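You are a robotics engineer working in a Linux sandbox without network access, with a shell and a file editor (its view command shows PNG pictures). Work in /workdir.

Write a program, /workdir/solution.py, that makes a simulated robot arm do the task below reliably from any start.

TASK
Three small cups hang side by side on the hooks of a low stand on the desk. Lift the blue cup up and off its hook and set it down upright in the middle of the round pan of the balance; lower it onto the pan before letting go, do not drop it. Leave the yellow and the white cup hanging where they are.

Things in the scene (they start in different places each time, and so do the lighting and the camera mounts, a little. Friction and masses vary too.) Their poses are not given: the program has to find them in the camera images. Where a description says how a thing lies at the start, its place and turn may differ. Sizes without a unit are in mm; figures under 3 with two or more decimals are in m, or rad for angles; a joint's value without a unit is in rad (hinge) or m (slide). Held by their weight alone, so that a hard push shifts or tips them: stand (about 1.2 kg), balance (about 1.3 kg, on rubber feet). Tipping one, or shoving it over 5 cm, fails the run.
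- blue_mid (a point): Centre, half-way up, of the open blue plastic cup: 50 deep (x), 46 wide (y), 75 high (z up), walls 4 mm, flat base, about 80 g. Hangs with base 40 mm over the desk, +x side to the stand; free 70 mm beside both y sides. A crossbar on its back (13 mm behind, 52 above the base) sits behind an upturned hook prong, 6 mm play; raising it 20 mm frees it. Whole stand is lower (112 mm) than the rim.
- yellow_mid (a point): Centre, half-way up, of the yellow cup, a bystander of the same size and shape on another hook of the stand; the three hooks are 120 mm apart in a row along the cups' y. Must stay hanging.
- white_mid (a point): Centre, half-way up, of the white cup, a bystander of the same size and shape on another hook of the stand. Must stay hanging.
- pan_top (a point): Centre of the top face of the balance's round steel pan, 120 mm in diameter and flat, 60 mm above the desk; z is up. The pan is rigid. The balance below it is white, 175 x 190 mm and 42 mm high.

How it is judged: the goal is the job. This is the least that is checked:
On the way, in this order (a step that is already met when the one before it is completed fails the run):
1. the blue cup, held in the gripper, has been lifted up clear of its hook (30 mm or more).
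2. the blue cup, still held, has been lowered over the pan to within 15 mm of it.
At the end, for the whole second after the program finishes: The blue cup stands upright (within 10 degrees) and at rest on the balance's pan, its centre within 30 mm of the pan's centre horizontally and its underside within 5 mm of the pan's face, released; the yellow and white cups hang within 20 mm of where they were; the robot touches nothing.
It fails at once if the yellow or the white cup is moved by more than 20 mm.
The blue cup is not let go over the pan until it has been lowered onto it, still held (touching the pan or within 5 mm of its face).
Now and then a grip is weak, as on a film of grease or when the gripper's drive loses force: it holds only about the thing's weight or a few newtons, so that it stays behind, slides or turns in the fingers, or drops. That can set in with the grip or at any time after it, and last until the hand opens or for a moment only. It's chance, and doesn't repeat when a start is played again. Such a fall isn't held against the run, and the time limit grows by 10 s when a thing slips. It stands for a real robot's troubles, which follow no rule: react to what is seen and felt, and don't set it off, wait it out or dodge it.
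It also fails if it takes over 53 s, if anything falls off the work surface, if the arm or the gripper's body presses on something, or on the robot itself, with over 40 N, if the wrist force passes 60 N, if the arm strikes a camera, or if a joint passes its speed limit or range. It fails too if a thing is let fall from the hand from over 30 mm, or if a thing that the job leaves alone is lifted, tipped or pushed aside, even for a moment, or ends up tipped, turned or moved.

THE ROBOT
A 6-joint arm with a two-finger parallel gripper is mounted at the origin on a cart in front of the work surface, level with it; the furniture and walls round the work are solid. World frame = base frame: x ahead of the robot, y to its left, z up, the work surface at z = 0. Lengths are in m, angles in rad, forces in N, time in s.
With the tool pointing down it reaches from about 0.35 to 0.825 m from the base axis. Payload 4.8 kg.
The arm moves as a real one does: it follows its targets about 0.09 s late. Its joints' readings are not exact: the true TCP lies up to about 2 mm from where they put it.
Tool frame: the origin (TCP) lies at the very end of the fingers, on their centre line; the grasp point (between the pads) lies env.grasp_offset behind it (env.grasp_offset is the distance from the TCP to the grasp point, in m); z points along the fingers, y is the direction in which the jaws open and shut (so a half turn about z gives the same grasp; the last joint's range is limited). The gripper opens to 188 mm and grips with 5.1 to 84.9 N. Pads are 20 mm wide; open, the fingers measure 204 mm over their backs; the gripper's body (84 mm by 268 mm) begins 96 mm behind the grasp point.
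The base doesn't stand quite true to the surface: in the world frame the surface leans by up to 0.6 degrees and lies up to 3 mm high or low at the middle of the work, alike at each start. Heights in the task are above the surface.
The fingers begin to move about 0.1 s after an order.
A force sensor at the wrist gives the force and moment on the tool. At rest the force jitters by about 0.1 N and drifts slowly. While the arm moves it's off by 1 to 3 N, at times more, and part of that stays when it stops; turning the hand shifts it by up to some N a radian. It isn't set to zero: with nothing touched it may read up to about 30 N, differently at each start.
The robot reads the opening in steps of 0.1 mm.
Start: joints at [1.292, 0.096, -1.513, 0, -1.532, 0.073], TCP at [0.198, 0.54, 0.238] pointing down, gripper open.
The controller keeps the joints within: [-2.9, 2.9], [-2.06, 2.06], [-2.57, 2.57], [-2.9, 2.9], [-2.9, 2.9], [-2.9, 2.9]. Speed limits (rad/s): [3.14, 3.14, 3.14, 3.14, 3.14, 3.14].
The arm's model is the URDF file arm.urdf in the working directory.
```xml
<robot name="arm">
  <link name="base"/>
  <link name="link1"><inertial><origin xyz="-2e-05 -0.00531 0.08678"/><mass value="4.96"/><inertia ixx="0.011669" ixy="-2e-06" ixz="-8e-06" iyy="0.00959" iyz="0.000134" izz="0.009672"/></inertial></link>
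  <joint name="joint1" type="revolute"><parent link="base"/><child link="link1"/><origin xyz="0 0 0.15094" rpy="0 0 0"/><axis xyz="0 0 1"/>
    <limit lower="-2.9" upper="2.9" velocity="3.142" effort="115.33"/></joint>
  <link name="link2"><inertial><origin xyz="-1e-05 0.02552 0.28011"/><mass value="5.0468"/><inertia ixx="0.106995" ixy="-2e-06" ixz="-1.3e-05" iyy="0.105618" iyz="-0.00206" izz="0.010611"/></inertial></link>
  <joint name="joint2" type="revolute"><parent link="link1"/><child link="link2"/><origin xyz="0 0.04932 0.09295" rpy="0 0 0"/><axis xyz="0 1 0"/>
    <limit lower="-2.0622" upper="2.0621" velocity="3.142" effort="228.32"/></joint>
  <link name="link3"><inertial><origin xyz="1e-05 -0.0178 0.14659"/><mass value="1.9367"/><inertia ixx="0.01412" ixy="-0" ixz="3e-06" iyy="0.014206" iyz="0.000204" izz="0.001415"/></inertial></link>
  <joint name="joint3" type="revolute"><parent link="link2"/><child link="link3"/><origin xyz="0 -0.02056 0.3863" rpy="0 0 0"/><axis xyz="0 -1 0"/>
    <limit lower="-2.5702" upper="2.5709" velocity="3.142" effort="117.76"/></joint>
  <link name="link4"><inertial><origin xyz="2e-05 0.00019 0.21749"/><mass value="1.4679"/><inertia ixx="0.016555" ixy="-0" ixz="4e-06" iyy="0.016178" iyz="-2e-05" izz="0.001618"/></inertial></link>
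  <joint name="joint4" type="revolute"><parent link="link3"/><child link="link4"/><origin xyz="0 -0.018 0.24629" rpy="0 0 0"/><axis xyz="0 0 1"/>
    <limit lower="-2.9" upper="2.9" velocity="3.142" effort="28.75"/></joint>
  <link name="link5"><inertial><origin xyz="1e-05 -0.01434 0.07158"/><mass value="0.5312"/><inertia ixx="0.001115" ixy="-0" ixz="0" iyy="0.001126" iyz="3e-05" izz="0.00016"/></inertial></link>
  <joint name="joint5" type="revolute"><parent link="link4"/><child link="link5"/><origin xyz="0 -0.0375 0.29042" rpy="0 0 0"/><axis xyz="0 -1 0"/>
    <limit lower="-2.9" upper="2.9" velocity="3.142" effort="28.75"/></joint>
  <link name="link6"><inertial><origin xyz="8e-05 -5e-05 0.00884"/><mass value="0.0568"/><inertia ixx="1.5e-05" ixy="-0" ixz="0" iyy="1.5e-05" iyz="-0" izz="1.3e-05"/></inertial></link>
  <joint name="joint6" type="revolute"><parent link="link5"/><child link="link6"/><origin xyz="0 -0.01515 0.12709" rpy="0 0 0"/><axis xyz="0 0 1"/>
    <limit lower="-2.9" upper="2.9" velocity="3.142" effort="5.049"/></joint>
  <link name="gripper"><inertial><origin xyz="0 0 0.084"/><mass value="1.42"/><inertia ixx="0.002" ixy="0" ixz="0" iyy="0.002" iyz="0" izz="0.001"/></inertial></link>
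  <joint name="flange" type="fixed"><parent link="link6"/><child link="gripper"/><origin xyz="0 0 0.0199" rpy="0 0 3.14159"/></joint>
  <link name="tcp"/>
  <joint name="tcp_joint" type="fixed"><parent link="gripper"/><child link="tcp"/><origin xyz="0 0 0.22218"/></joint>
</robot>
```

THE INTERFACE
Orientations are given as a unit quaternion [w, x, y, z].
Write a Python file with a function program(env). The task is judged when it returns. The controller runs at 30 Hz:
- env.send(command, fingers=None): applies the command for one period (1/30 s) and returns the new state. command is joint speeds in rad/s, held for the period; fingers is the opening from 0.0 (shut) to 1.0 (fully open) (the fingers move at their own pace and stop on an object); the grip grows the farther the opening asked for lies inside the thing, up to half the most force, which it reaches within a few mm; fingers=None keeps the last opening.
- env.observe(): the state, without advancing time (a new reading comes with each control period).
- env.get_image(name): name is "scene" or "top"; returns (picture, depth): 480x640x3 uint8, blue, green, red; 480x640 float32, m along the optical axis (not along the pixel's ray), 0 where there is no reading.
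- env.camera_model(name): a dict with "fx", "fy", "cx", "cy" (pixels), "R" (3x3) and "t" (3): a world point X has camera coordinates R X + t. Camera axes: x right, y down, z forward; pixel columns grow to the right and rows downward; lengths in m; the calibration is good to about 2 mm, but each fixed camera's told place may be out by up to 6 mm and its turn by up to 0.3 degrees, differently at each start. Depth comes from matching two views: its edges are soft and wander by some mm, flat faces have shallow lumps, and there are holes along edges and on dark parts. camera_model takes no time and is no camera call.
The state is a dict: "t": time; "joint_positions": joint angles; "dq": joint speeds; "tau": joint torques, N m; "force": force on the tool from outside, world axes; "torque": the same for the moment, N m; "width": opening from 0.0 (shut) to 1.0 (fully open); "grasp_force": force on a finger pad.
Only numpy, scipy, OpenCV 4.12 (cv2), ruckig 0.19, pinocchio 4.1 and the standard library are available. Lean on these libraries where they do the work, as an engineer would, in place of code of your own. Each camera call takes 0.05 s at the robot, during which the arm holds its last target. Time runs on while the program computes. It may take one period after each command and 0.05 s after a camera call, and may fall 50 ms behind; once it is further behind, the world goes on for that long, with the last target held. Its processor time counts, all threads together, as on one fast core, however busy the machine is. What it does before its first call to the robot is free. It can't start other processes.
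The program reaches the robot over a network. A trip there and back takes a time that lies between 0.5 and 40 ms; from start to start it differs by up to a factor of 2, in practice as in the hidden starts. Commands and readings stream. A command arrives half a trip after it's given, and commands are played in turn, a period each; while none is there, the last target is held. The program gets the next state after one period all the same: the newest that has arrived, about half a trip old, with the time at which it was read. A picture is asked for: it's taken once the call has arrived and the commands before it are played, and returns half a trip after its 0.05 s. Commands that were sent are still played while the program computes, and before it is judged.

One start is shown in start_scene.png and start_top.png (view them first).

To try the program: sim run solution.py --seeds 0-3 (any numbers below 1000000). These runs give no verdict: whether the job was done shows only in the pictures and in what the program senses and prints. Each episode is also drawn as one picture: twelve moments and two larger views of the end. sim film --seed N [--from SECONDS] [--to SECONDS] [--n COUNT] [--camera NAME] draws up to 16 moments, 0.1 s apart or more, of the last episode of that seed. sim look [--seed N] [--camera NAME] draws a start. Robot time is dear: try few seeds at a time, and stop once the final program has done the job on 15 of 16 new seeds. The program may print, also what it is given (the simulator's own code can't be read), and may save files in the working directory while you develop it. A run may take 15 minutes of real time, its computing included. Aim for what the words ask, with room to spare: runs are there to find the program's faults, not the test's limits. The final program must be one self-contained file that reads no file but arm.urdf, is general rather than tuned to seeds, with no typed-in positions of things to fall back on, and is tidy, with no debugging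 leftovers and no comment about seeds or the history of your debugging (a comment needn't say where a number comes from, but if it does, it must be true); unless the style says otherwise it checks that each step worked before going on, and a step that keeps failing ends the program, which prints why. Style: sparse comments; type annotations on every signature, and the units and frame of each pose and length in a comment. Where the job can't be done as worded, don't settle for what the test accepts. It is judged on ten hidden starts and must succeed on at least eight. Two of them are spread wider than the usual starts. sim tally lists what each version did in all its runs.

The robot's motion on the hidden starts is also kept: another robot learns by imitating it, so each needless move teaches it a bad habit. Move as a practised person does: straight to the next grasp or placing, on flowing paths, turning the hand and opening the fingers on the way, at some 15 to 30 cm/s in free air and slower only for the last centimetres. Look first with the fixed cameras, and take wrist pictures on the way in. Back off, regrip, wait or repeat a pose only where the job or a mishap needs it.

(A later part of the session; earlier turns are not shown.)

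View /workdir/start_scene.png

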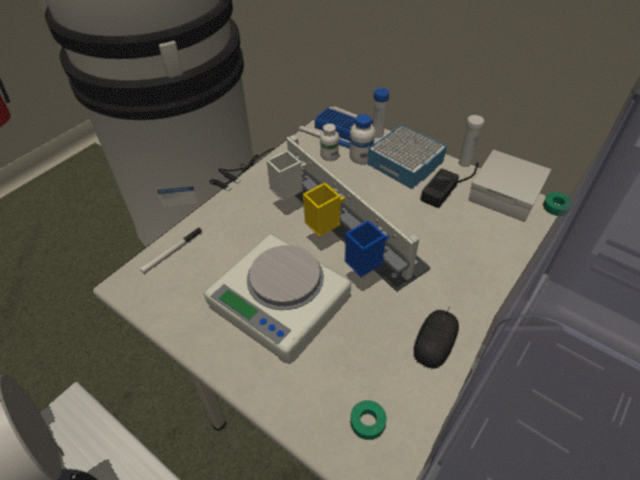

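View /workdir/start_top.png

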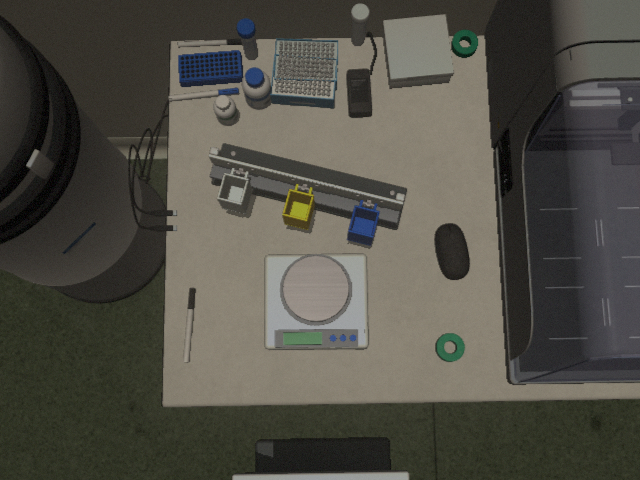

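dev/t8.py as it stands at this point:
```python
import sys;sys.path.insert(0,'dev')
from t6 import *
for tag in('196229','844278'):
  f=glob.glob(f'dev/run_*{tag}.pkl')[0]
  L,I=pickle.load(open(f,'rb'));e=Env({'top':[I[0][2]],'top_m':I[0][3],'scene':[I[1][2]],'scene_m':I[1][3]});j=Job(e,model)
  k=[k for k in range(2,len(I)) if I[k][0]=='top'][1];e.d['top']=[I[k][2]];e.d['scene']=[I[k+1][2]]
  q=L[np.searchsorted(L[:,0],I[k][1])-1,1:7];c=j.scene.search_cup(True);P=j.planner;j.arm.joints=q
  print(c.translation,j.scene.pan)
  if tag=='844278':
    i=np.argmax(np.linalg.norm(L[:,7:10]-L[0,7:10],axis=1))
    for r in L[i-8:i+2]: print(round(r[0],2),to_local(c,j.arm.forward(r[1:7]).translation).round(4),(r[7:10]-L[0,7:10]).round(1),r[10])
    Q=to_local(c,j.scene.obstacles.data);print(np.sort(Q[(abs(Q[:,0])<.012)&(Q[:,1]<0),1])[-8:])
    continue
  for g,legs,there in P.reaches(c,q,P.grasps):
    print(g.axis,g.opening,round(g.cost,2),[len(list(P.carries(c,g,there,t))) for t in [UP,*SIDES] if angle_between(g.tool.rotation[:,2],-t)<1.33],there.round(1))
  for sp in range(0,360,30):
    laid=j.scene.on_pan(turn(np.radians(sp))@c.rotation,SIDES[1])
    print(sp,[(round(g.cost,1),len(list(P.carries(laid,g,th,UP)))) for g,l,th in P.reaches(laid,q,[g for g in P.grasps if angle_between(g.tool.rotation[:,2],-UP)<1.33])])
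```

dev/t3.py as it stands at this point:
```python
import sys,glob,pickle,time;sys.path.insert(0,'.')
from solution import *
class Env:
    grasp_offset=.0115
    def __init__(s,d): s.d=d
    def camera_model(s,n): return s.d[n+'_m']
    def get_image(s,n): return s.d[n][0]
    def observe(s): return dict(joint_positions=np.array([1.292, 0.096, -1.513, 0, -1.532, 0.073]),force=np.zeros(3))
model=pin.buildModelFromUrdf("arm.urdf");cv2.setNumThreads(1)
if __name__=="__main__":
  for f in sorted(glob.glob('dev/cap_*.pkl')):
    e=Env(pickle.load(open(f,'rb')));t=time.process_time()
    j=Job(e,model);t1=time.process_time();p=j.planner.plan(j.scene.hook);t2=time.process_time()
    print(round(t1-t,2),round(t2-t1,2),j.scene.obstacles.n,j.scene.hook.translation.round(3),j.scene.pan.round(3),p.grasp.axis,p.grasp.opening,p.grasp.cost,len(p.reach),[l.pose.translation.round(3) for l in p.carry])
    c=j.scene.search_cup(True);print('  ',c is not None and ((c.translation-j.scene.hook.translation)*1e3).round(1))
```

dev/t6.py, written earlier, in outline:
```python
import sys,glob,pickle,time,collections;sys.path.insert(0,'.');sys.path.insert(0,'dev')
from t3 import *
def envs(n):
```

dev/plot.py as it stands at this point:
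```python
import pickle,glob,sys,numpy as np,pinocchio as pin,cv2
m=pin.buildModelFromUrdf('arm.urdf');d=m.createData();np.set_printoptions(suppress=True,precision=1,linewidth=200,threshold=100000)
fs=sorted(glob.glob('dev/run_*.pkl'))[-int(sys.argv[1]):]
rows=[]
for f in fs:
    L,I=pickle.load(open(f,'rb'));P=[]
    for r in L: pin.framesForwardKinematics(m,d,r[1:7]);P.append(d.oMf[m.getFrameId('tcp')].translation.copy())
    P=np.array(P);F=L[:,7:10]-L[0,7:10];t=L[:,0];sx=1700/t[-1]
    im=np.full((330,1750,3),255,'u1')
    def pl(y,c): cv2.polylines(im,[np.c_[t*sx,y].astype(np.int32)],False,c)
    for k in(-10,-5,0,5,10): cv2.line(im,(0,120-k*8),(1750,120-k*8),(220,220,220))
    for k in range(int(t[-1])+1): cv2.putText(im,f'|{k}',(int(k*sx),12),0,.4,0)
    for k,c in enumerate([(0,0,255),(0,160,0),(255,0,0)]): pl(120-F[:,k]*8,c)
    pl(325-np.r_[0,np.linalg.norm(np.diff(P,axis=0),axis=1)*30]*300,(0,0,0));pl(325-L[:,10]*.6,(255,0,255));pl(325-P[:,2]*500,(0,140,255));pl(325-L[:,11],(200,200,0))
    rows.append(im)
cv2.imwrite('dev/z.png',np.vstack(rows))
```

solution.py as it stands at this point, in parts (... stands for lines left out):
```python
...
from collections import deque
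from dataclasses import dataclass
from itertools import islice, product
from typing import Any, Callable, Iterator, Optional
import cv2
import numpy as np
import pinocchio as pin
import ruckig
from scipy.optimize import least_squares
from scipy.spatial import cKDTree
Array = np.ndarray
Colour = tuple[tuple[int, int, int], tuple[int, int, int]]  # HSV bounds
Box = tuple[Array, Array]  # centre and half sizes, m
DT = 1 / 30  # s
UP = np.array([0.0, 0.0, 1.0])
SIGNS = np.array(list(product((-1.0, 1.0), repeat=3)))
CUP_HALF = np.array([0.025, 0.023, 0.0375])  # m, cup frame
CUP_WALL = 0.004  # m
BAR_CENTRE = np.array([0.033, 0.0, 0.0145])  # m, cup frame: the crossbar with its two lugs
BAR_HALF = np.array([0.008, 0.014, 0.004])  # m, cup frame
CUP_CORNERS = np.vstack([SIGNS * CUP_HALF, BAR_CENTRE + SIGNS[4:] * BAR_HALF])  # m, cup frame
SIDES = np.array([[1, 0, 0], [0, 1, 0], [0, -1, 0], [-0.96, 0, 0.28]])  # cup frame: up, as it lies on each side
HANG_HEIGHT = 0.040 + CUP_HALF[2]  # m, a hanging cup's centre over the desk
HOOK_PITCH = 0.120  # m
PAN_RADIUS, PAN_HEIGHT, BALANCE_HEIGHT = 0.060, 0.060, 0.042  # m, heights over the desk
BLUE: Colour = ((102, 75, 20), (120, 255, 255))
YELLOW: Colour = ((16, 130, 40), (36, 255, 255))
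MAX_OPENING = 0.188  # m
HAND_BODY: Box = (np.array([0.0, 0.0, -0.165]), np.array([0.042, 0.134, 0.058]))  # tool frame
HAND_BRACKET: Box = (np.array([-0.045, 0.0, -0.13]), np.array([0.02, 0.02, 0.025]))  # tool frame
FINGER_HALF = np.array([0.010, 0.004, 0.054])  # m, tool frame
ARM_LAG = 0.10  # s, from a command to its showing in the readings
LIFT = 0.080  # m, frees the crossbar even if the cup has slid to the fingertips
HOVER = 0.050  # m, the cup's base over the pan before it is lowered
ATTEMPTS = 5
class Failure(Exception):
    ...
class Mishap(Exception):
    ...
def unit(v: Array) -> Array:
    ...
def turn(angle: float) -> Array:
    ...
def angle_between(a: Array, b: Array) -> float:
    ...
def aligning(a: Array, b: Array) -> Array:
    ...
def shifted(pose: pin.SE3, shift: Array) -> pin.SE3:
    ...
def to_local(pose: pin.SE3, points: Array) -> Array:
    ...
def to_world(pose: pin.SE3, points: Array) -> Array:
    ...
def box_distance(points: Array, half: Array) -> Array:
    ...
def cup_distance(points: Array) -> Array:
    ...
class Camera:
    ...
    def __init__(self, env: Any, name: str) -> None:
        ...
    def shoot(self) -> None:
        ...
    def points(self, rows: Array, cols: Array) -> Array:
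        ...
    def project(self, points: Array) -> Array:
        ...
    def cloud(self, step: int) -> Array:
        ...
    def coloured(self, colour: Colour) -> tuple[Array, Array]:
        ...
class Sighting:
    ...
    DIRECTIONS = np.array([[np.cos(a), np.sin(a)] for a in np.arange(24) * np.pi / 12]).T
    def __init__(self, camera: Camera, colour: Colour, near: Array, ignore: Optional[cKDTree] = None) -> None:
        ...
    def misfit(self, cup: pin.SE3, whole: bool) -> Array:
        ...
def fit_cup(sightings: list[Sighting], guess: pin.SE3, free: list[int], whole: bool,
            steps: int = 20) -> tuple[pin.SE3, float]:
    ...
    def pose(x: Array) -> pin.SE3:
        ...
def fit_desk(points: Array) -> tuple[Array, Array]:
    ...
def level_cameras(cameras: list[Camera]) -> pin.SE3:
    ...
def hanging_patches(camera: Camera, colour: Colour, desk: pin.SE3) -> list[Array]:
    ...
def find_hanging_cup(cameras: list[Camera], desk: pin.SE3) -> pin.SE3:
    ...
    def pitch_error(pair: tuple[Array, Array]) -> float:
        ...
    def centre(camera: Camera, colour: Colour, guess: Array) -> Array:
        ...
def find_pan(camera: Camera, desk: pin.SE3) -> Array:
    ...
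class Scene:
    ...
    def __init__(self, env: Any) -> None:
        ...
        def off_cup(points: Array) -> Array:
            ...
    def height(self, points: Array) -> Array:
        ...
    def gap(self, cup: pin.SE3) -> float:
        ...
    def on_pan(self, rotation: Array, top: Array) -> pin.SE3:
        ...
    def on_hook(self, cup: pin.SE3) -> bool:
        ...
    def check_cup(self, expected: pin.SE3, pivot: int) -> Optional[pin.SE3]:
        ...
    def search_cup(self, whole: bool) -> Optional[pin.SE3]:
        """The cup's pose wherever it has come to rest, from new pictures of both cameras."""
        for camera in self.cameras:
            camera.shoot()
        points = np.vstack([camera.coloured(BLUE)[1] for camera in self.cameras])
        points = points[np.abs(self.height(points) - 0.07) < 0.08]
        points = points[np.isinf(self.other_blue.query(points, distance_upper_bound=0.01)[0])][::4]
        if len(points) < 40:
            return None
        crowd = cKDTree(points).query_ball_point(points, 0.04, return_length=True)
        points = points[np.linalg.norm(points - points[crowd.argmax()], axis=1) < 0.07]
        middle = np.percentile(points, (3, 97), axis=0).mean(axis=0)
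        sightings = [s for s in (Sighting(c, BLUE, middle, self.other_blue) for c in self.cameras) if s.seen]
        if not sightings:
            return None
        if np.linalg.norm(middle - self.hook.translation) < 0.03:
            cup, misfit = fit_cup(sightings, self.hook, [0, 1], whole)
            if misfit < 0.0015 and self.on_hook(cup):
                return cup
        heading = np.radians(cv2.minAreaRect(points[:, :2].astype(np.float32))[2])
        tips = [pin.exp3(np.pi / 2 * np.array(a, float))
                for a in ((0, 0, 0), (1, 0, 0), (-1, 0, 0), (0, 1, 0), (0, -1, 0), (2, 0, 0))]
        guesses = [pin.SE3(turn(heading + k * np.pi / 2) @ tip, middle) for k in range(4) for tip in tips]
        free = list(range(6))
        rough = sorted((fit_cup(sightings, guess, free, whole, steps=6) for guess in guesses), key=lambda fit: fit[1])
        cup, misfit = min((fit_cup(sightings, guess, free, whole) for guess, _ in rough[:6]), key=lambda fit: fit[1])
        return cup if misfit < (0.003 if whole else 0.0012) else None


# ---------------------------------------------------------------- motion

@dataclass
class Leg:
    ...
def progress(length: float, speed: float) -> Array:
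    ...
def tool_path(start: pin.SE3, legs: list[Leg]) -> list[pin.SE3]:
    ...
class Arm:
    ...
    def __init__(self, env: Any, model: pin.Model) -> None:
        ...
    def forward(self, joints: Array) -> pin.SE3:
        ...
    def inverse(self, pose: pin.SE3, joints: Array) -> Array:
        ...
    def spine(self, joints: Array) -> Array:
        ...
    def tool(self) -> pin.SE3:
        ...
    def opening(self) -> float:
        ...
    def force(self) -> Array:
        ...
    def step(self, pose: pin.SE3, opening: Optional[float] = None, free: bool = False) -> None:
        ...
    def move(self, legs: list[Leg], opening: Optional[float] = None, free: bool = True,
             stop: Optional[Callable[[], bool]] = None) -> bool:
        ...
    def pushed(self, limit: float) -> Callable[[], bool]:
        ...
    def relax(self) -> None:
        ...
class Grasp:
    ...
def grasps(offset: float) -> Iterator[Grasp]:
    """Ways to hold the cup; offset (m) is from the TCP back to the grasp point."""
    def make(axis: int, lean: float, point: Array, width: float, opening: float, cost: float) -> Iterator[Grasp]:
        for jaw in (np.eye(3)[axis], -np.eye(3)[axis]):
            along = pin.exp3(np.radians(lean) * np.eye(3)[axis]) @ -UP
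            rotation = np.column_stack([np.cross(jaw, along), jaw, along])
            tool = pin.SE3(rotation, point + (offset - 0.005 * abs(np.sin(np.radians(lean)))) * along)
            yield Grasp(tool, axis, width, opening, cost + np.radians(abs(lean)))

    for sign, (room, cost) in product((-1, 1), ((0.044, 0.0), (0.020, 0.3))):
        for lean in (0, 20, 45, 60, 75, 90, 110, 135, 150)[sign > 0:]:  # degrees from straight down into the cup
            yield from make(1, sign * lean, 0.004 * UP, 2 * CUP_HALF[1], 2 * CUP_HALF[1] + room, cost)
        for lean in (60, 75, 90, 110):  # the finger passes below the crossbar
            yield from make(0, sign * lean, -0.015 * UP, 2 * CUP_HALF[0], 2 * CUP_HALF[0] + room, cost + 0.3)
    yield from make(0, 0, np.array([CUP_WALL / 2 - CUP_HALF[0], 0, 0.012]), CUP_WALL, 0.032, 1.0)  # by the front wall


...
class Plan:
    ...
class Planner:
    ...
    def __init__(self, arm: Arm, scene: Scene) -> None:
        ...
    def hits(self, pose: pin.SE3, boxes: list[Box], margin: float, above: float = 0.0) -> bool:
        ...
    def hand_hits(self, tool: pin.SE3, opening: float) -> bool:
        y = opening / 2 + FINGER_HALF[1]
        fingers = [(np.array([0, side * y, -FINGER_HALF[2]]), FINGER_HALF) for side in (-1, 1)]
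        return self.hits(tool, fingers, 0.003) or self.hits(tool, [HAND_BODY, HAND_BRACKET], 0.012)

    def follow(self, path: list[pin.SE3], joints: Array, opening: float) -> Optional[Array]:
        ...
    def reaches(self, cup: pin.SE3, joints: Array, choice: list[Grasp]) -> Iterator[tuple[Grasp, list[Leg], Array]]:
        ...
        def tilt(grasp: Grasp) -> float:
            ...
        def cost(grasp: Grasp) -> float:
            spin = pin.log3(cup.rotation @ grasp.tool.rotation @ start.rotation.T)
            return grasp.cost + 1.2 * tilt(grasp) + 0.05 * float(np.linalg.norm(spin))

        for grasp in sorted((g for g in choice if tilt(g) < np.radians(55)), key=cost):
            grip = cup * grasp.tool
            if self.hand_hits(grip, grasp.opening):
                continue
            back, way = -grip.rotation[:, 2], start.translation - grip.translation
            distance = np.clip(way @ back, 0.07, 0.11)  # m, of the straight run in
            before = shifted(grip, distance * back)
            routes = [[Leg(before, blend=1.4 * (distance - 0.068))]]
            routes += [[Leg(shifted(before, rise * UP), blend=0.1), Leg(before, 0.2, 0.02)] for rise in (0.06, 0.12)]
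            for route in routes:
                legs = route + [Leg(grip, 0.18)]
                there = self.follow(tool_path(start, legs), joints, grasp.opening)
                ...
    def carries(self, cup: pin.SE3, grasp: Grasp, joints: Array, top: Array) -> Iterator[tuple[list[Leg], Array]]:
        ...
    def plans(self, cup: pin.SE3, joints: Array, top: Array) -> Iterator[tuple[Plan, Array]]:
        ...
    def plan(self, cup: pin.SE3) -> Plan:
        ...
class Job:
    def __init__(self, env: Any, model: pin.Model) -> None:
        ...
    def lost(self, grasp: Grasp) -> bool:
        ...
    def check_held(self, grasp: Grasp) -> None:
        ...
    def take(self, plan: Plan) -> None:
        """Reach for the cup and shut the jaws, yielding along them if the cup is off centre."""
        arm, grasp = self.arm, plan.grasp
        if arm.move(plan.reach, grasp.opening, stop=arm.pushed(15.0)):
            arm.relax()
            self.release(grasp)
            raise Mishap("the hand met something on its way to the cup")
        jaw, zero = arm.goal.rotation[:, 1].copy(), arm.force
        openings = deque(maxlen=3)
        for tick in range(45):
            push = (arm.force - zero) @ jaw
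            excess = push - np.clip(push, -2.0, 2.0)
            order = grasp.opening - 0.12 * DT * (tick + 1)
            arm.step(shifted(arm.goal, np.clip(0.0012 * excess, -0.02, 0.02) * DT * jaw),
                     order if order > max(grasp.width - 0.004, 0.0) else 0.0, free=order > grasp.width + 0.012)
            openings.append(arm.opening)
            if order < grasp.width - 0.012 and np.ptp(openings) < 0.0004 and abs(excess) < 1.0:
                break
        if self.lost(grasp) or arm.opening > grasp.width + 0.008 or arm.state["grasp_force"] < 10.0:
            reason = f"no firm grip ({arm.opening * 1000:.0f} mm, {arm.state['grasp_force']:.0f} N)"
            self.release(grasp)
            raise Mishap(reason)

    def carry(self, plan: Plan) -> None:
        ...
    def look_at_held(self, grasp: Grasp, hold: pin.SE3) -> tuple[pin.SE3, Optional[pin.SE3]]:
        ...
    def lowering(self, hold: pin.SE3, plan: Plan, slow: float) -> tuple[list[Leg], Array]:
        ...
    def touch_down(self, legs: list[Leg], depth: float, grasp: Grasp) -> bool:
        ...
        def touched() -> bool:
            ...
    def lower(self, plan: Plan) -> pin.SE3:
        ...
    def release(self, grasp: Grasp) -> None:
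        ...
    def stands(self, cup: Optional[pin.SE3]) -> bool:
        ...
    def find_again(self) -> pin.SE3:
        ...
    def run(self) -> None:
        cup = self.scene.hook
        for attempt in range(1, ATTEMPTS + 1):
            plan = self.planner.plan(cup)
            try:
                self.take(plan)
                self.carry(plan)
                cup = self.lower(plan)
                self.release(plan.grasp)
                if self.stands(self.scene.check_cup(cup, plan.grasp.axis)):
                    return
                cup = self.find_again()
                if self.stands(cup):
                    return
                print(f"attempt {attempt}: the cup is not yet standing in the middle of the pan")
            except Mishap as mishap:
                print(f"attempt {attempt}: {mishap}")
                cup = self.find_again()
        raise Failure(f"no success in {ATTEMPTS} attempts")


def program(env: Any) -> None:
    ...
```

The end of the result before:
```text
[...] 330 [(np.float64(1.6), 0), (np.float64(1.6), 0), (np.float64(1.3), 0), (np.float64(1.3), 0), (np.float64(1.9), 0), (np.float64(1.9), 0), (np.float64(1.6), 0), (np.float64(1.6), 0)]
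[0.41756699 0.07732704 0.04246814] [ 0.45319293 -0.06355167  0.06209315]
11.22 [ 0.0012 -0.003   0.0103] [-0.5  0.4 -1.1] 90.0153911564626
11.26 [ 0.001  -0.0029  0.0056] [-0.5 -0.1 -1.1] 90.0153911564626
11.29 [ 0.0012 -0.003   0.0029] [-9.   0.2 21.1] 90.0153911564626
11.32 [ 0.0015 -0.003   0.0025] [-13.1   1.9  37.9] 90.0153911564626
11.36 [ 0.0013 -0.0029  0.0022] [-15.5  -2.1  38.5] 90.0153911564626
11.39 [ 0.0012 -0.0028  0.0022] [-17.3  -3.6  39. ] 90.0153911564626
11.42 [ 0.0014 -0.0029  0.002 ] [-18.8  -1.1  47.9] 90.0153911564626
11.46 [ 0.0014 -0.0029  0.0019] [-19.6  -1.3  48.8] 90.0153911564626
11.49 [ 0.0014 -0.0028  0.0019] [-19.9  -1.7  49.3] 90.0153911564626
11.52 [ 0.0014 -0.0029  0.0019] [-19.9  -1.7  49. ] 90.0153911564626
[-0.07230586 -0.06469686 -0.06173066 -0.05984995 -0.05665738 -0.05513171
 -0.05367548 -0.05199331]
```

```bash
cd /workdir; python3 - <<'E'
s=open('solution.py').read()
s=s.replace("""        for lean in (60, 75, 90, 110):  # the finger passes below the crossbar
            yield from make(0, sign * lean, -0.015 * UP, 2 * CUP_HALF[0], 2 * CUP_HALF[0] + room, cost + 0.3)
""","""        for lean in (45, 60, 75, 90, 110, 135):  # the finger passes below the crossbar
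            point = np.array([0, -0.005 * sign, -0.016])
            yield from make(0, sign * lean, point, 2 * CUP_HALF[0], 2 * CUP_HALF[0] + room, cost + 0.3)
""")
s=s.replace("""        fingers = [(np.array([0, side * y, -FINGER_HALF[2]]), FINGER_HALF) for side in (-1, 1)]
""","""        half = FINGER_HALF + [0.003, 0.006, 0]  # the depth pictures lose a few mm at edges
        fingers = [(np.array([0, side * y, -half[2]]), half) for side in (-1, 1)]
""")
s=s.replace("((0.044, 0.0), (0.020, 0.3))","((0.044, 0.0), (0.018, 0.3))")
s=s.replace("""                legs = route + [Leg(grip, 0.18)]
""","""                legs = route + run_in
""").replace("""            for route in routes:
""","""            run_in = [Leg(grip, 0.18)]
            if not self.scene.on_hook(cup):  # no room is assured round a fallen cup
                run_in = [Leg(shifted(grip, 0.04 * back), 0.15, 0.003), Leg(grip, 0.05)]
            for route in routes:
""")
s=s.replace("stop=arm.pushed(15.0)","stop=arm.pushed(12.0)")
s=s.replace("""        cup, misfit = min((fit_cup(sightings, guess, free, whole) for guess, _ in rough[:6]), key=lambda fit: fit[1])
        return cup if misfit < (0.003 if whole else 0.0012) else None
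""","""        cup, misfit = min((fit_cup(sightings, guess, free, whole) for guess, _ in rough[:6]), key=lambda fit: fit[1])
        axis = int(np.abs(self.up @ cup.rotation).argmax())
        top = cup.rotation[:, axis] * np.sign(self.up @ cup.rotation[:, axis])
        if angle_between(top, self.up) < np.radians(8):  # it rests flat on a face
            flat = pin.SE3(aligning(top, self.up) @ cup.rotation, cup.translation)
            cup, misfit = fit_cup(sightings, flat, [0, 1, 2, 3 + axis], whole)
        return cup if misfit < (0.003 if whole else 0.001) else None
""")
s=s.replace("""                if self.stands(self.scene.check_cup(cup, plan.grasp.axis)):
                    return
                cup = self.find_again()
""","""                seen = self.scene.check_cup(cup, plan.grasp.axis)
                if seen is None or np.linalg.norm(pin.log3(seen.rotation @ cup.rotation.T)) > np.radians(15):
                    cup = self.find_again()
                else:
                    cup = pin.SE3(cup.rotation, seen.translation)
""")
open('solution.py','w').write(s)
E
OMP_NUM_THREADS=1 python3 dev/t8.py | head -20 | sed 's/np.float64//g';  OMP_NUM_THREADS=1 python3 dev/t6.py;  OMP_NUM_THREADS=1 python3 dev/t3.py
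```

```text
[ 0.55895785 -0.08932627  0.02207559] [ 0.42206938 -0.00278238  0.0570666 ]
0 0.094 1.87 [11] [-0.1  0.2 -1.8  0.  -1.1  0.3]
0 0.068 2.17 [11] [-0.1  0.2 -1.8  0.  -1.1  0.3]
0 0.094 2.22 [11] [ 0.  -0.1 -2.2 -0.2 -0.7  0.5]
0 0.094 2.22 [6] [ 0.  -0.1 -2.2 -0.2 -0.7 -2.6]
0 0.068 2.52 [11] [ 0.  -0.1 -2.2 -0.2 -0.7  0.5]
0 0.068 2.52 [6] [ 0.  -0.1 -2.2 -0.2 -0.7 -2.6]
0 [((1.6), 0), ((1.3), 0), ((1.6), 0), ((1.1), 4), ((1.9), 0), ((1.6), 0), ((1.9), 0), ((1.4), 4)]
30 [((1.6), 0), ((1.3), 0), ((1.1), 4), ((1.9), 0), ((1.6), 0), ((1.4), 4)]
60 [((1.6), 0), ((1.3), 0), ((1.1), 4), ((1.6), 0), ((1.3), 0), ((1.1), 5), ((1.9), 0), ((1.6), 0), ((1.4), 4), ((1.9), 0), ((1.6), 0), ((1.4), 5)]
90 [((1.6), 0), ((1.3), 0), ((1.6), 0), ((1.1), 4), ((1.3), 0), ((1.1), 6), ((1.9), 0), ((1.6), 0), ((1.9), 0), ((1.4), 4), ((1.6), 0), ((1.4), 6)]
120 [((1.6), 0), ((1.6), 0), ((1.3), 0), ((1.3), 0), ((1.1), 3), ((1.1), 7), ((1.9), 0), ((1.9), 0), ((1.6), 0), ((1.6), 0), ((1.4), 3), ((1.4), 7)]
150 [((1.6), 0), ((1.6), 0), ((1.3), 0), ((1.3), 0), ((1.9), 0), ((1.9), 0), ((1.6), 0), ((1.6), 0)]
180 [((1.6), 0), ((1.6), 0), ((1.9), 0), ((1.9), 0)]
210 [((1.6), 0), ((1.9), 0)]
240 [((1.6), 0), ((1.3), 0), ((1.6), 0), ((1.3), 0), ((1.9), 0), ((1.6), 0), ((1.9), 0), ((1.6), 0)]
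270 [((1.6), 0), ((1.3), 0), ((1.6), 0), ((1.1), 7), ((1.3), 0), ((1.1), 1), ((1.9), 0), ((1.6), 0), ((1.9), 0), ((1.4), 7), ((1.6), 0), ((1.4), 1)]
300 [((1.6), 0), ((1.6), 0), ((1.3), 0), ((1.3), 0), ((1.9), 0), ((1.9), 0), ((1.6), 0), ((1.6), 0)]
330 [((1.6), 0), ((1.6), 0), ((1.3), 0), ((1.3), 0), ((1.1), 4), ((1.1), 4), ((1.9), 0), ((1.9), 0), ((1.6), 0), ((1.6), 0), ((1.4), 4), ((1.4), 4)]
[0.41802431 0.07700771 0.04250561] [ 0.45319293 -0.06355167  0.06209315]
0 Counter({'via': 9, 'direct': 6, 'nogrip': 3})
1 Counter({'direct': 13, 'via': 11, 'nogrip': 1})
2 Counter({'via': 11, 'direct': 11, 'nogrip': 2})
3 Counter({'direct': 16, 'via': 3, 'nogrip': 2})
4 Counter({'direct': 31, 'nogrip': 1})
5 Counter({'via': 10, 'noreach': 5, 'nogrip': 3, 'nocarry': 2})
[ 0.11534638  0.61975858 12.69465499]
0.16 0.03 10028 [0.56  0.042 0.08 ] [0.433 0.065 0.063] 1 0.09 0.0 2 [array([0.562, 0.042, 0.08 ]), array([0.56 , 0.042, 0.152]), array([0.434, 0.065, 0.143])]
   [-0. -0. -0.]
0.13 0.03 9945 [ 0.643 -0.164  0.074] [0.488 0.038 0.058] 1 0.09 0.0 2 [array([ 0.645, -0.163,  0.075]), array([ 0.643, -0.164,  0.147]), array([ 0.573, -0.17 ,  0.147]), array([0.489, 0.038, 0.138])]
   [ 0.  -0.2 -0. ]
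0.16 0.04 9757 [0.644 0.055 0.074] [ 0.518 -0.03   0.057] 1 0.09 0.0 2 [array([0.646, 0.055, 0.074]), array([0.644, 0.055, 0.146]), array([ 0.518, -0.03 ,  0.137])]
   [-0.  0. -0.]
0.17 0.04 10333 [0.657 0.083 0.079] [0.463 0.037 0.062] 1 0.09 0.0 2 [array([0.659, 0.083, 0.08 ]), array([0.657, 0.083, 0.152]), array([0.463, 0.037, 0.142])]
   [-0.  0.  0.]
0.16 0.04 10955 [0.535 0.045 0.075] [0.42  0.093 0.058] 1 0.09 0.0 2 [array([0.537, 0.044, 0.075]), array([0.535, 0.045, 0.147]), array([0.42 , 0.093, 0.138])]
   [ 0.  0. -0.]
0.16 0.04 10075 [ 0.568 -0.121  0.073] [0.424 0.025 0.057] 1 0.09 0.0 2 [array([ 0.57 , -0.121,  0.074]), array([ 0.568, -0.121,  0.146]), array([0.424, 0.025, 0.137])]
   [ 0. -0. -0.]
```

```bash
cd /workdir; cat > dev/t9.py <<'E'
import sys;sys.path.insert(0,'dev')
from t6 import *
import solution as S
S.BLUE,S.YELLOW=S.YELLOW,S.BLUE
f=glob.glob(f'dev/run_*162547.pkl')[0]
L,I=pickle.load(open(f,'rb'));e=Env({'top':[I[0][2]],'top_m':I[0][3],'scene':[I[1][2]],'scene_m':I[1][3]});j=Job(e,model)
t=time.process_time();p=j.planner.plan(j.scene.hook);print(j.scene.hook.translation,p.grasp,len(p.reach),len(p.carry),time.process_time()-t)
E
OMP_NUM_THREADS=1 python3 dev/t9.py
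mk(){ (cat solution.py dev/tail.py dev/fault.py; echo "DELAY,DUR,WIDTH=$1"; echo "$2") > dev/f.py; }
mk "0.1,.85,48"; sim run dev/f.py --seeds 120
mk "1.2,.07,46.6"; sim run dev/f.py --seeds 121
mk "99,0,0" "_g=grasps
def grasps(o): return [g for g in _g(o) if g.width<.01]"; sim run dev/f.py --seeds 129
mk "99,0,0" "_f=find_hanging_cup
def find_hanging_cup(c,d): return _f(c,d)*pin.SE3(np.eye(3),np.array([0,.011,0]))"; sim run dev/f.py --seeds 123
python3 dev/plot.py 4
mk "1.5,.25,50"; sim run dev/f.py --seeds 103; mk "1.3,.25,50"; sim run dev/f.py --seeds 113
```

View /workdir/dev/z.png

```text
[ 0.65600005 -0.25051696  0.07580476] Grasp(tool=SE3(array([[-0.0e+00,  1.0e+00,  0.0e+00, -2.3e-02],[ 1.0e+00,  0.0e+00,  0.0e+00,  0.0e+00],[ 0.0e+00,  0.0e+00, -1.0e+00,  5.0e-04],[ 0.0e+00,  0.0e+00,  0.0e+00,  1.0e+00]])), axis=0, width=0.004, opening=0.032, cost=np.float64(1.0)) 2 4 0.058373122
seed 120: ran (14.32 s, 0.11 s of it while the program computed)
  peaks (forces smoothed over 0.04 s; joint_speed as a share of its limit): {'wrist_N': 6.76, 'joint_speed': 0.19}
  printed:
      [0.22] plan (([0.6692, -0.1087, 0.0766], [-0.0, 0.0, 15.0]), 1, 0.046, 0.0, [0.0, 0.0, 1.0], 2, 4)
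      [4.72] take ('trim', [0.8, 3.9, -2.2], 'err', [-0.7, 2.4, -1.6], 45.7, 42.4)
    attempt 1: the cup slipped out of the fingers
      [6.88] search_cup ([0.6696, -0.111, 0.0766], [-0.0, 0.0, 15.0])
      [6.88] plan (([0.6696, -0.111, 0.0766], [-0.0, 0.0, 15.0]), 1, 0.046, 0.0, [0.0, 0.0, 1.0], 2, 4)
      [8.62] take ('trim', [-0.0, 1.6, -2.2], 'err', [-1.2, 1.5, -1.4], 45.7, 42.4)
      [11.03] check_cup ([-0.2, -5.9, -0.6], [0.0, -0.5, 0.0], 'gap', 49.2, 'off', [1.5, -5.6])
      [11.87] touch_down (True, 1.1)
      [13.03] check_cup ([-0.4, -7.9, 4.3], [0.0, 0.7, 0.0], 'gap', 6.2, 'off', [1.8, -7.6])
    done: the blue cup stands on the pan
seed 120 drawn, picture: /workdir/pics/film_19_120.png
1 run
seed 121: ran (19.72 s, 0.81 s of it while the program computed)
  peaks (forces smoothed over 0.04 s; joint_speed as a share of its limit): {'wrist_N': 6.52, 'joint_speed': 0.38}
  printed:
      [0.35] plan (([0.6472, 0.1245, 0.0759], [-0.0, 0.0, -20.0]), 1, 0.046, 0.0, [0.0, 0.0, 1.0], 2, 4)
      [4.18] take ('trim', [-0.7, 3.5, -2.3], 'err', [-0.5, 1.9, -1.8], 45.7, 42.5)
    attempt 1: the cup slipped out of the fingers
      [6.90] search_cup None
      [9.34] search_cup ([0.548, 0.2289, 0.0237], [-90.0, 0.0, 36.0])
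      [9.45] plan (([0.548, 0.2289, 0.0237], [-90.0, 0.0, 36.0]), 0, 0.05, 1.61, [0.0, 0.0, 1.0], 3, 2)
      [12.75] take ('trim', [-0.6, 1.8, -0.6], 'err', [-0.1, -0.1, -0.1], 49.8, 42.3)
      [16.13] check_cup ([2.8, -2.2, -2.5], [0.3, -0.0, -0.0], 'gap', 47.4, 'off', [-2.8, 2.0])
      [17.27] touch_down (True, 1.0)
      [18.43] check_cup ([2.6, -0.5, -1.2], [-0.4, -0.0, -0.0], 'gap', -2.2, 'off', [-2.5, 0.3])
    done: the blue cup stands on the pan
seed 121 drawn, picture: /workdir/pics/film_20_121.png
1 run
seed 129: ran (10.47 s, 0.12 s of it while the program computed)
  peaks (forces smoothed over 0.04 s; joint_speed as a share of its limit): {'wrist_N': 6.97, 'joint_speed': 0.24}
  printed:
      [0.23] plan (([0.6499, -0.1926, 0.0788], [-0.0, 0.0, 0.0]), 0, 0.004, 1.0, [0.0, 0.0, 1.0], 2, 4)
      [4.79] take ('trim', [1.2, 3.7, -2.5], 'err', [0.9, 1.7, -1.8], 3.8, 42.4)
      [7.11] check_cup ([-0.8, -1.2, -2.9], [0.7, 0.0, 0.0], 'gap', 46.8, 'off', [-0.6, -1.2])
      [8.04] touch_down (True, 0.2)
      [9.17] check_cup ([0.6, -1.7, -3.4], [1.1, 0.0, 0.0], 'gap', -2.8, 'off', [0.8, -1.7])
    done: the blue cup stands on the pan
seed 129 drawn, picture: /workdir/pics/film_21_129.png
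1 run
seed 123: ran (10.04 s, 0.13 s of it while the program computed)
  peaks (forces smoothed over 0.04 s; joint_speed as a share of its limit): {'wrist_N': 6.71, 'joint_speed': 0.19}
  printed:
      [0.23] plan (([0.6077, -0.0548, 0.0777], [0.0, 0.0, 13.0]), 1, 0.046, 0.0, [0.0, 0.0, 1.0], 2, 4)
      [4.50] take ('trim', [0.3, 3.8, -2.1], 'err', [0.3, 0.2, -0.8], 46.3, 41.5)
      [6.65] check_cup ([1.6, 0.0, 0.7], [-0.0, 1.6, -0.0], 'gap', 50.0, 'off', [1.7, 0.3])
      [7.58] touch_down (True, 0.5)
      [8.74] check_cup ([1.6, 0.3, 1.6], [-0.0, 1.0, -0.0], 'gap', 2.3, 'off', [1.6, 0.6])
    done: the blue cup stands on the pan
seed 123 drawn, picture: /workdir/pics/film_22_123.png
1 run
seed 103: ran (18.02 s, 0.95 s of it while the program computed)
  peaks (forces smoothed over 0.04 s; joint_speed as a share of its limit): {'wrist_N': 5.62, 'joint_speed': 0.22}
  printed:
      [0.20] plan (([0.6284, -0.0955, 0.0738], [0.0, 0.0, 30.0]), 1, 0.046, 0.0, [0.0, 0.0, 1.0], 2, 4)
      [4.60] take ('trim', [0.6, 3.8, -2.2], 'err', [0.1, 1.6, -1.5], 45.7, 42.4)
    attempt 1: the cup slipped out of the fingers
      [7.77] search_cup ([0.5576, -0.0865, 0.0227], [90.0, 0.0, 65.0])
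      [10.25] search_cup ([0.5583, -0.0883, 0.0215], [90.0, 0.0, 67.0])
      [10.79] plan (([0.5583, -0.0883, 0.0215], [90.0, 0.0, 67.0]), 0, 0.05, 1.87, [0.0, 1.0, 0.0], 3, 2)
      [14.89] take ('trim', [1.5, 1.5, -0.8], 'err', [0.4, 0.4, -1.1], 49.9, 42.2)
      [16.72] check_cup ([3.3, -10.4, -12.8], [-82.4, -0.0, -0.0], 'gap', 22.4, 'off', [-10.5, 7.9])
    the cup has shifted in the fingers
    stopped: the cup has turned too far in the fingers to be set down
seed 103 drawn, picture: /workdir/pics/film_23_103.png
1 run
seed 113: ran (17.29 s, 0.47 s of it while the program computed)
  peaks (forces smoothed over 0.04 s; joint_speed as a share of its limit): {'wrist_N': 5.17, 'joint_speed': 0.22}
  printed:
      [0.21] plan (([0.518, 0.1653, 0.0795], [0.0, 0.0, 15.0]), 1, 0.046, 0.0, [0.0, 0.0, 1.0], 2, 4)
      [3.61] take ('trim', [-1.4, 3.5, -2.4], 'err', [-0.9, 1.4, -1.9], 45.7, 42.4)
    attempt 1: the cup slipped out of the fingers
      [6.67] search_cup None
      [9.05] search_cup ([0.4178, 0.0743, 0.0444], [-0.0, 0.0, -11.0])
      [9.05] plan (([0.4178, 0.0743, 0.0444], [-0.0, 0.0, -11.0]), 1, 0.046, 0.3, [0.0, 0.0, 1.0], 3, 2)
      [12.28] take ('trim', [-0.2, 2.2, -2.9], 'err', [-0.5, 0.9, -2.7], 45.7, 42.4)
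      [14.03] check_cup ([-0.0, -0.4, 0.3], [0.0, 0.7, 0.0], 'gap', 50.1, 'off', [-0.0, -0.4])
      [14.90] touch_down (True, 2.3)
      [15.99] check_cup ([-1.1, -1.1, 3.7], [0.0, 1.0, 0.0], 'gap', 5.0, 'off', [-1.2, -0.8])
    done: the blue cup stands on the pan
seed 113 drawn, picture: /workdir/pics/film_24_113.png
1 run
```

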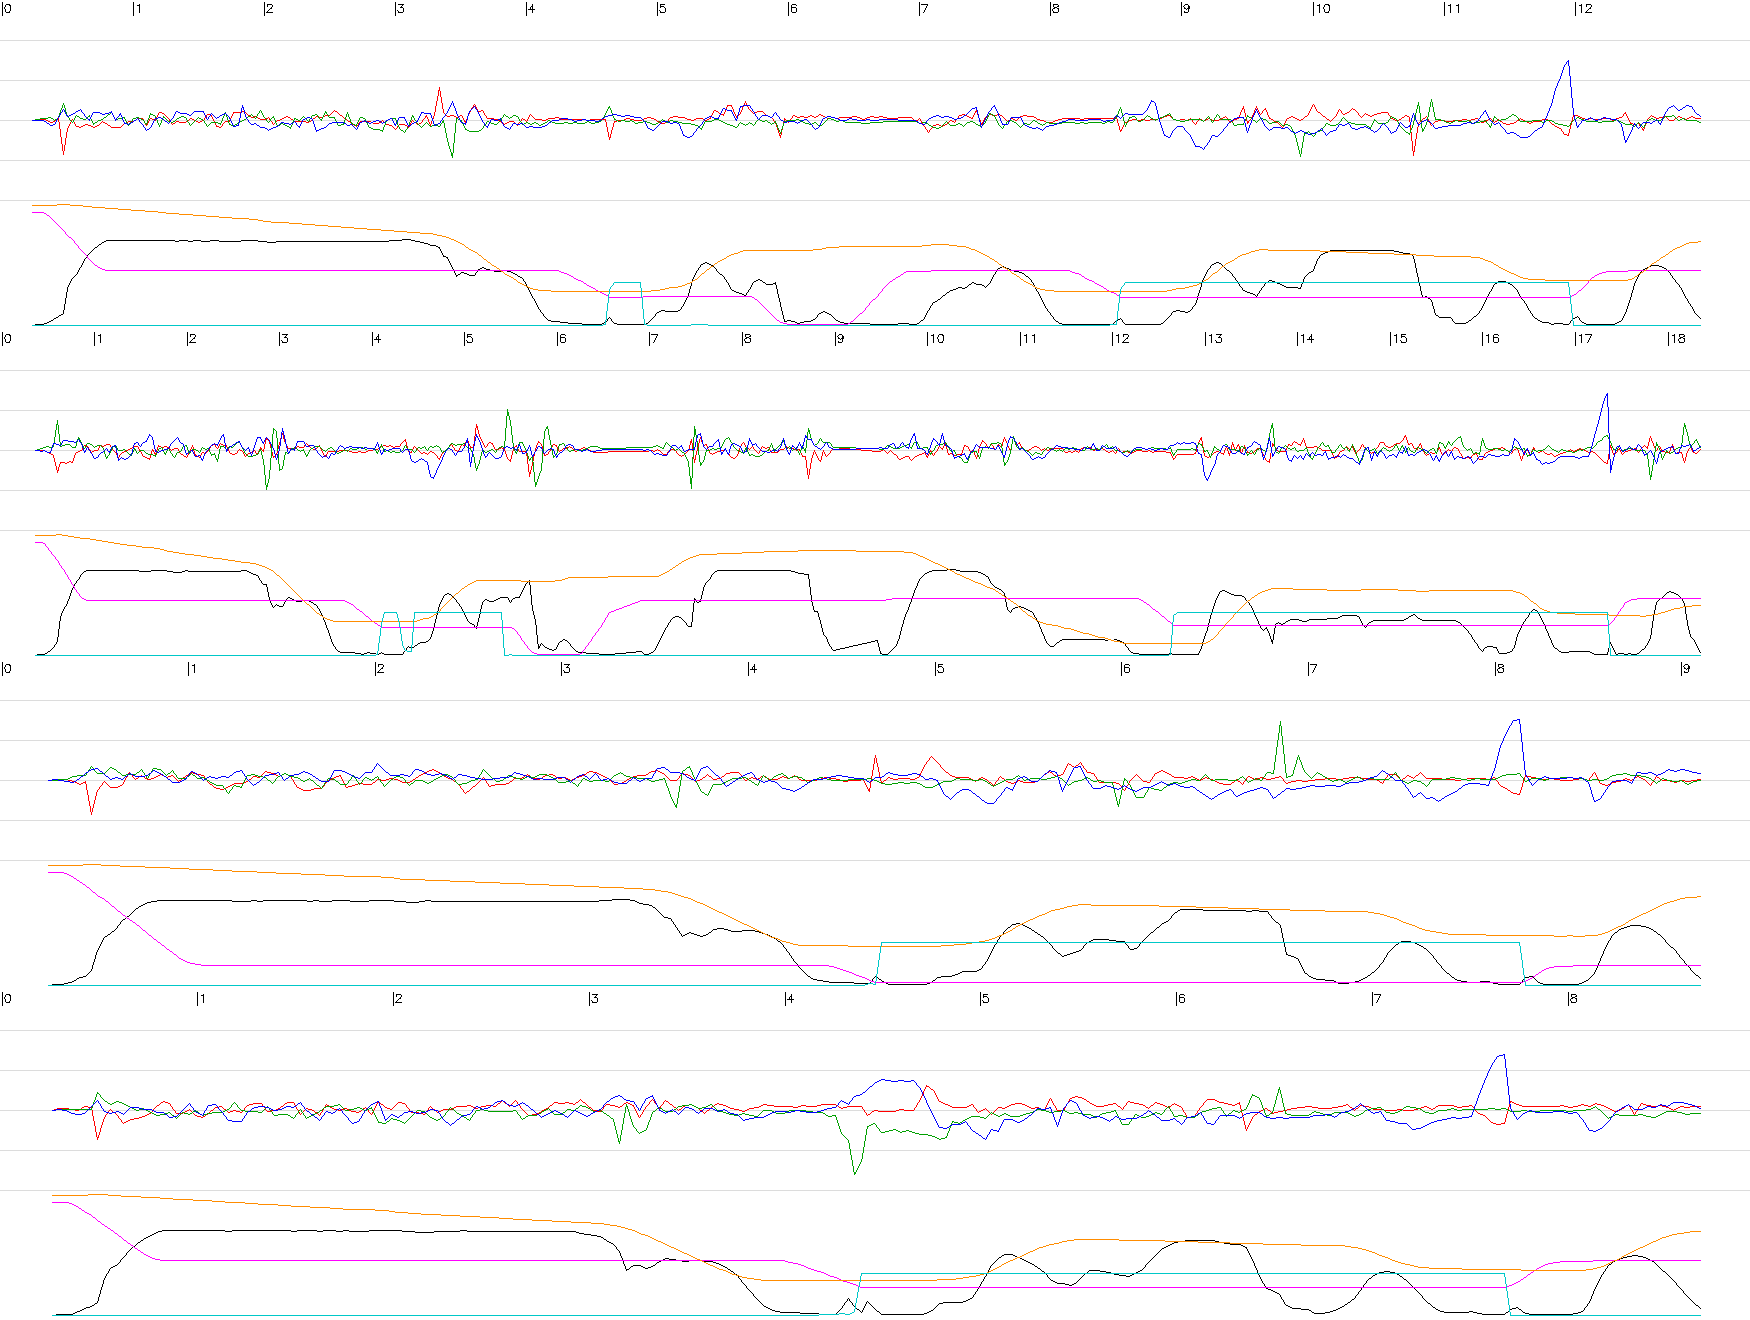

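```bash
cd /workdir; sim film --seed 103 --from 14.5 --to 17 --n 8; python3 - <<'E'
import pickle,glob,cv2,numpy as np
L,I=pickle.load(open(sorted(glob.glob('dev/run_*.pkl'))[-2],'rb'))
cv2.imwrite('dev/z.png',cv2.resize(I[-1][2][0][140:380,170:450],None,fx=3,fy=3));print(L[-70::3,[0,10,11]].round(1).T)
E
ls -t pics | head -1
```

View /workdir/dev/z.png

```text
picture: /workdir/pics/part_0_103.png
[[14.4 14.5 14.6 14.7 14.8 14.9 15.  15.1 15.2 15.3 15.4 15.5 15.6 15.7
  15.8 15.9 16.  16.1 16.2 16.3 16.4 16.5 16.6 16.7]
 [94.  92.1 82.  70.2 58.3 49.9 49.9 49.9 49.9 49.9 49.9 49.9 49.9 49.9
  49.9 49.9 49.9 49.9 49.9 49.9 49.9 49.9 49.9 49.9]
 [ 1.6  0.   0.   0.   0.  42.2 42.2 42.2 42.2 42.2 42.2 42.2 42.2 42.2
  42.2 42.2 42.2 42.2 42.2 42.2 42.2 42.2 42.2 42.2]]
part_0_103.png
```

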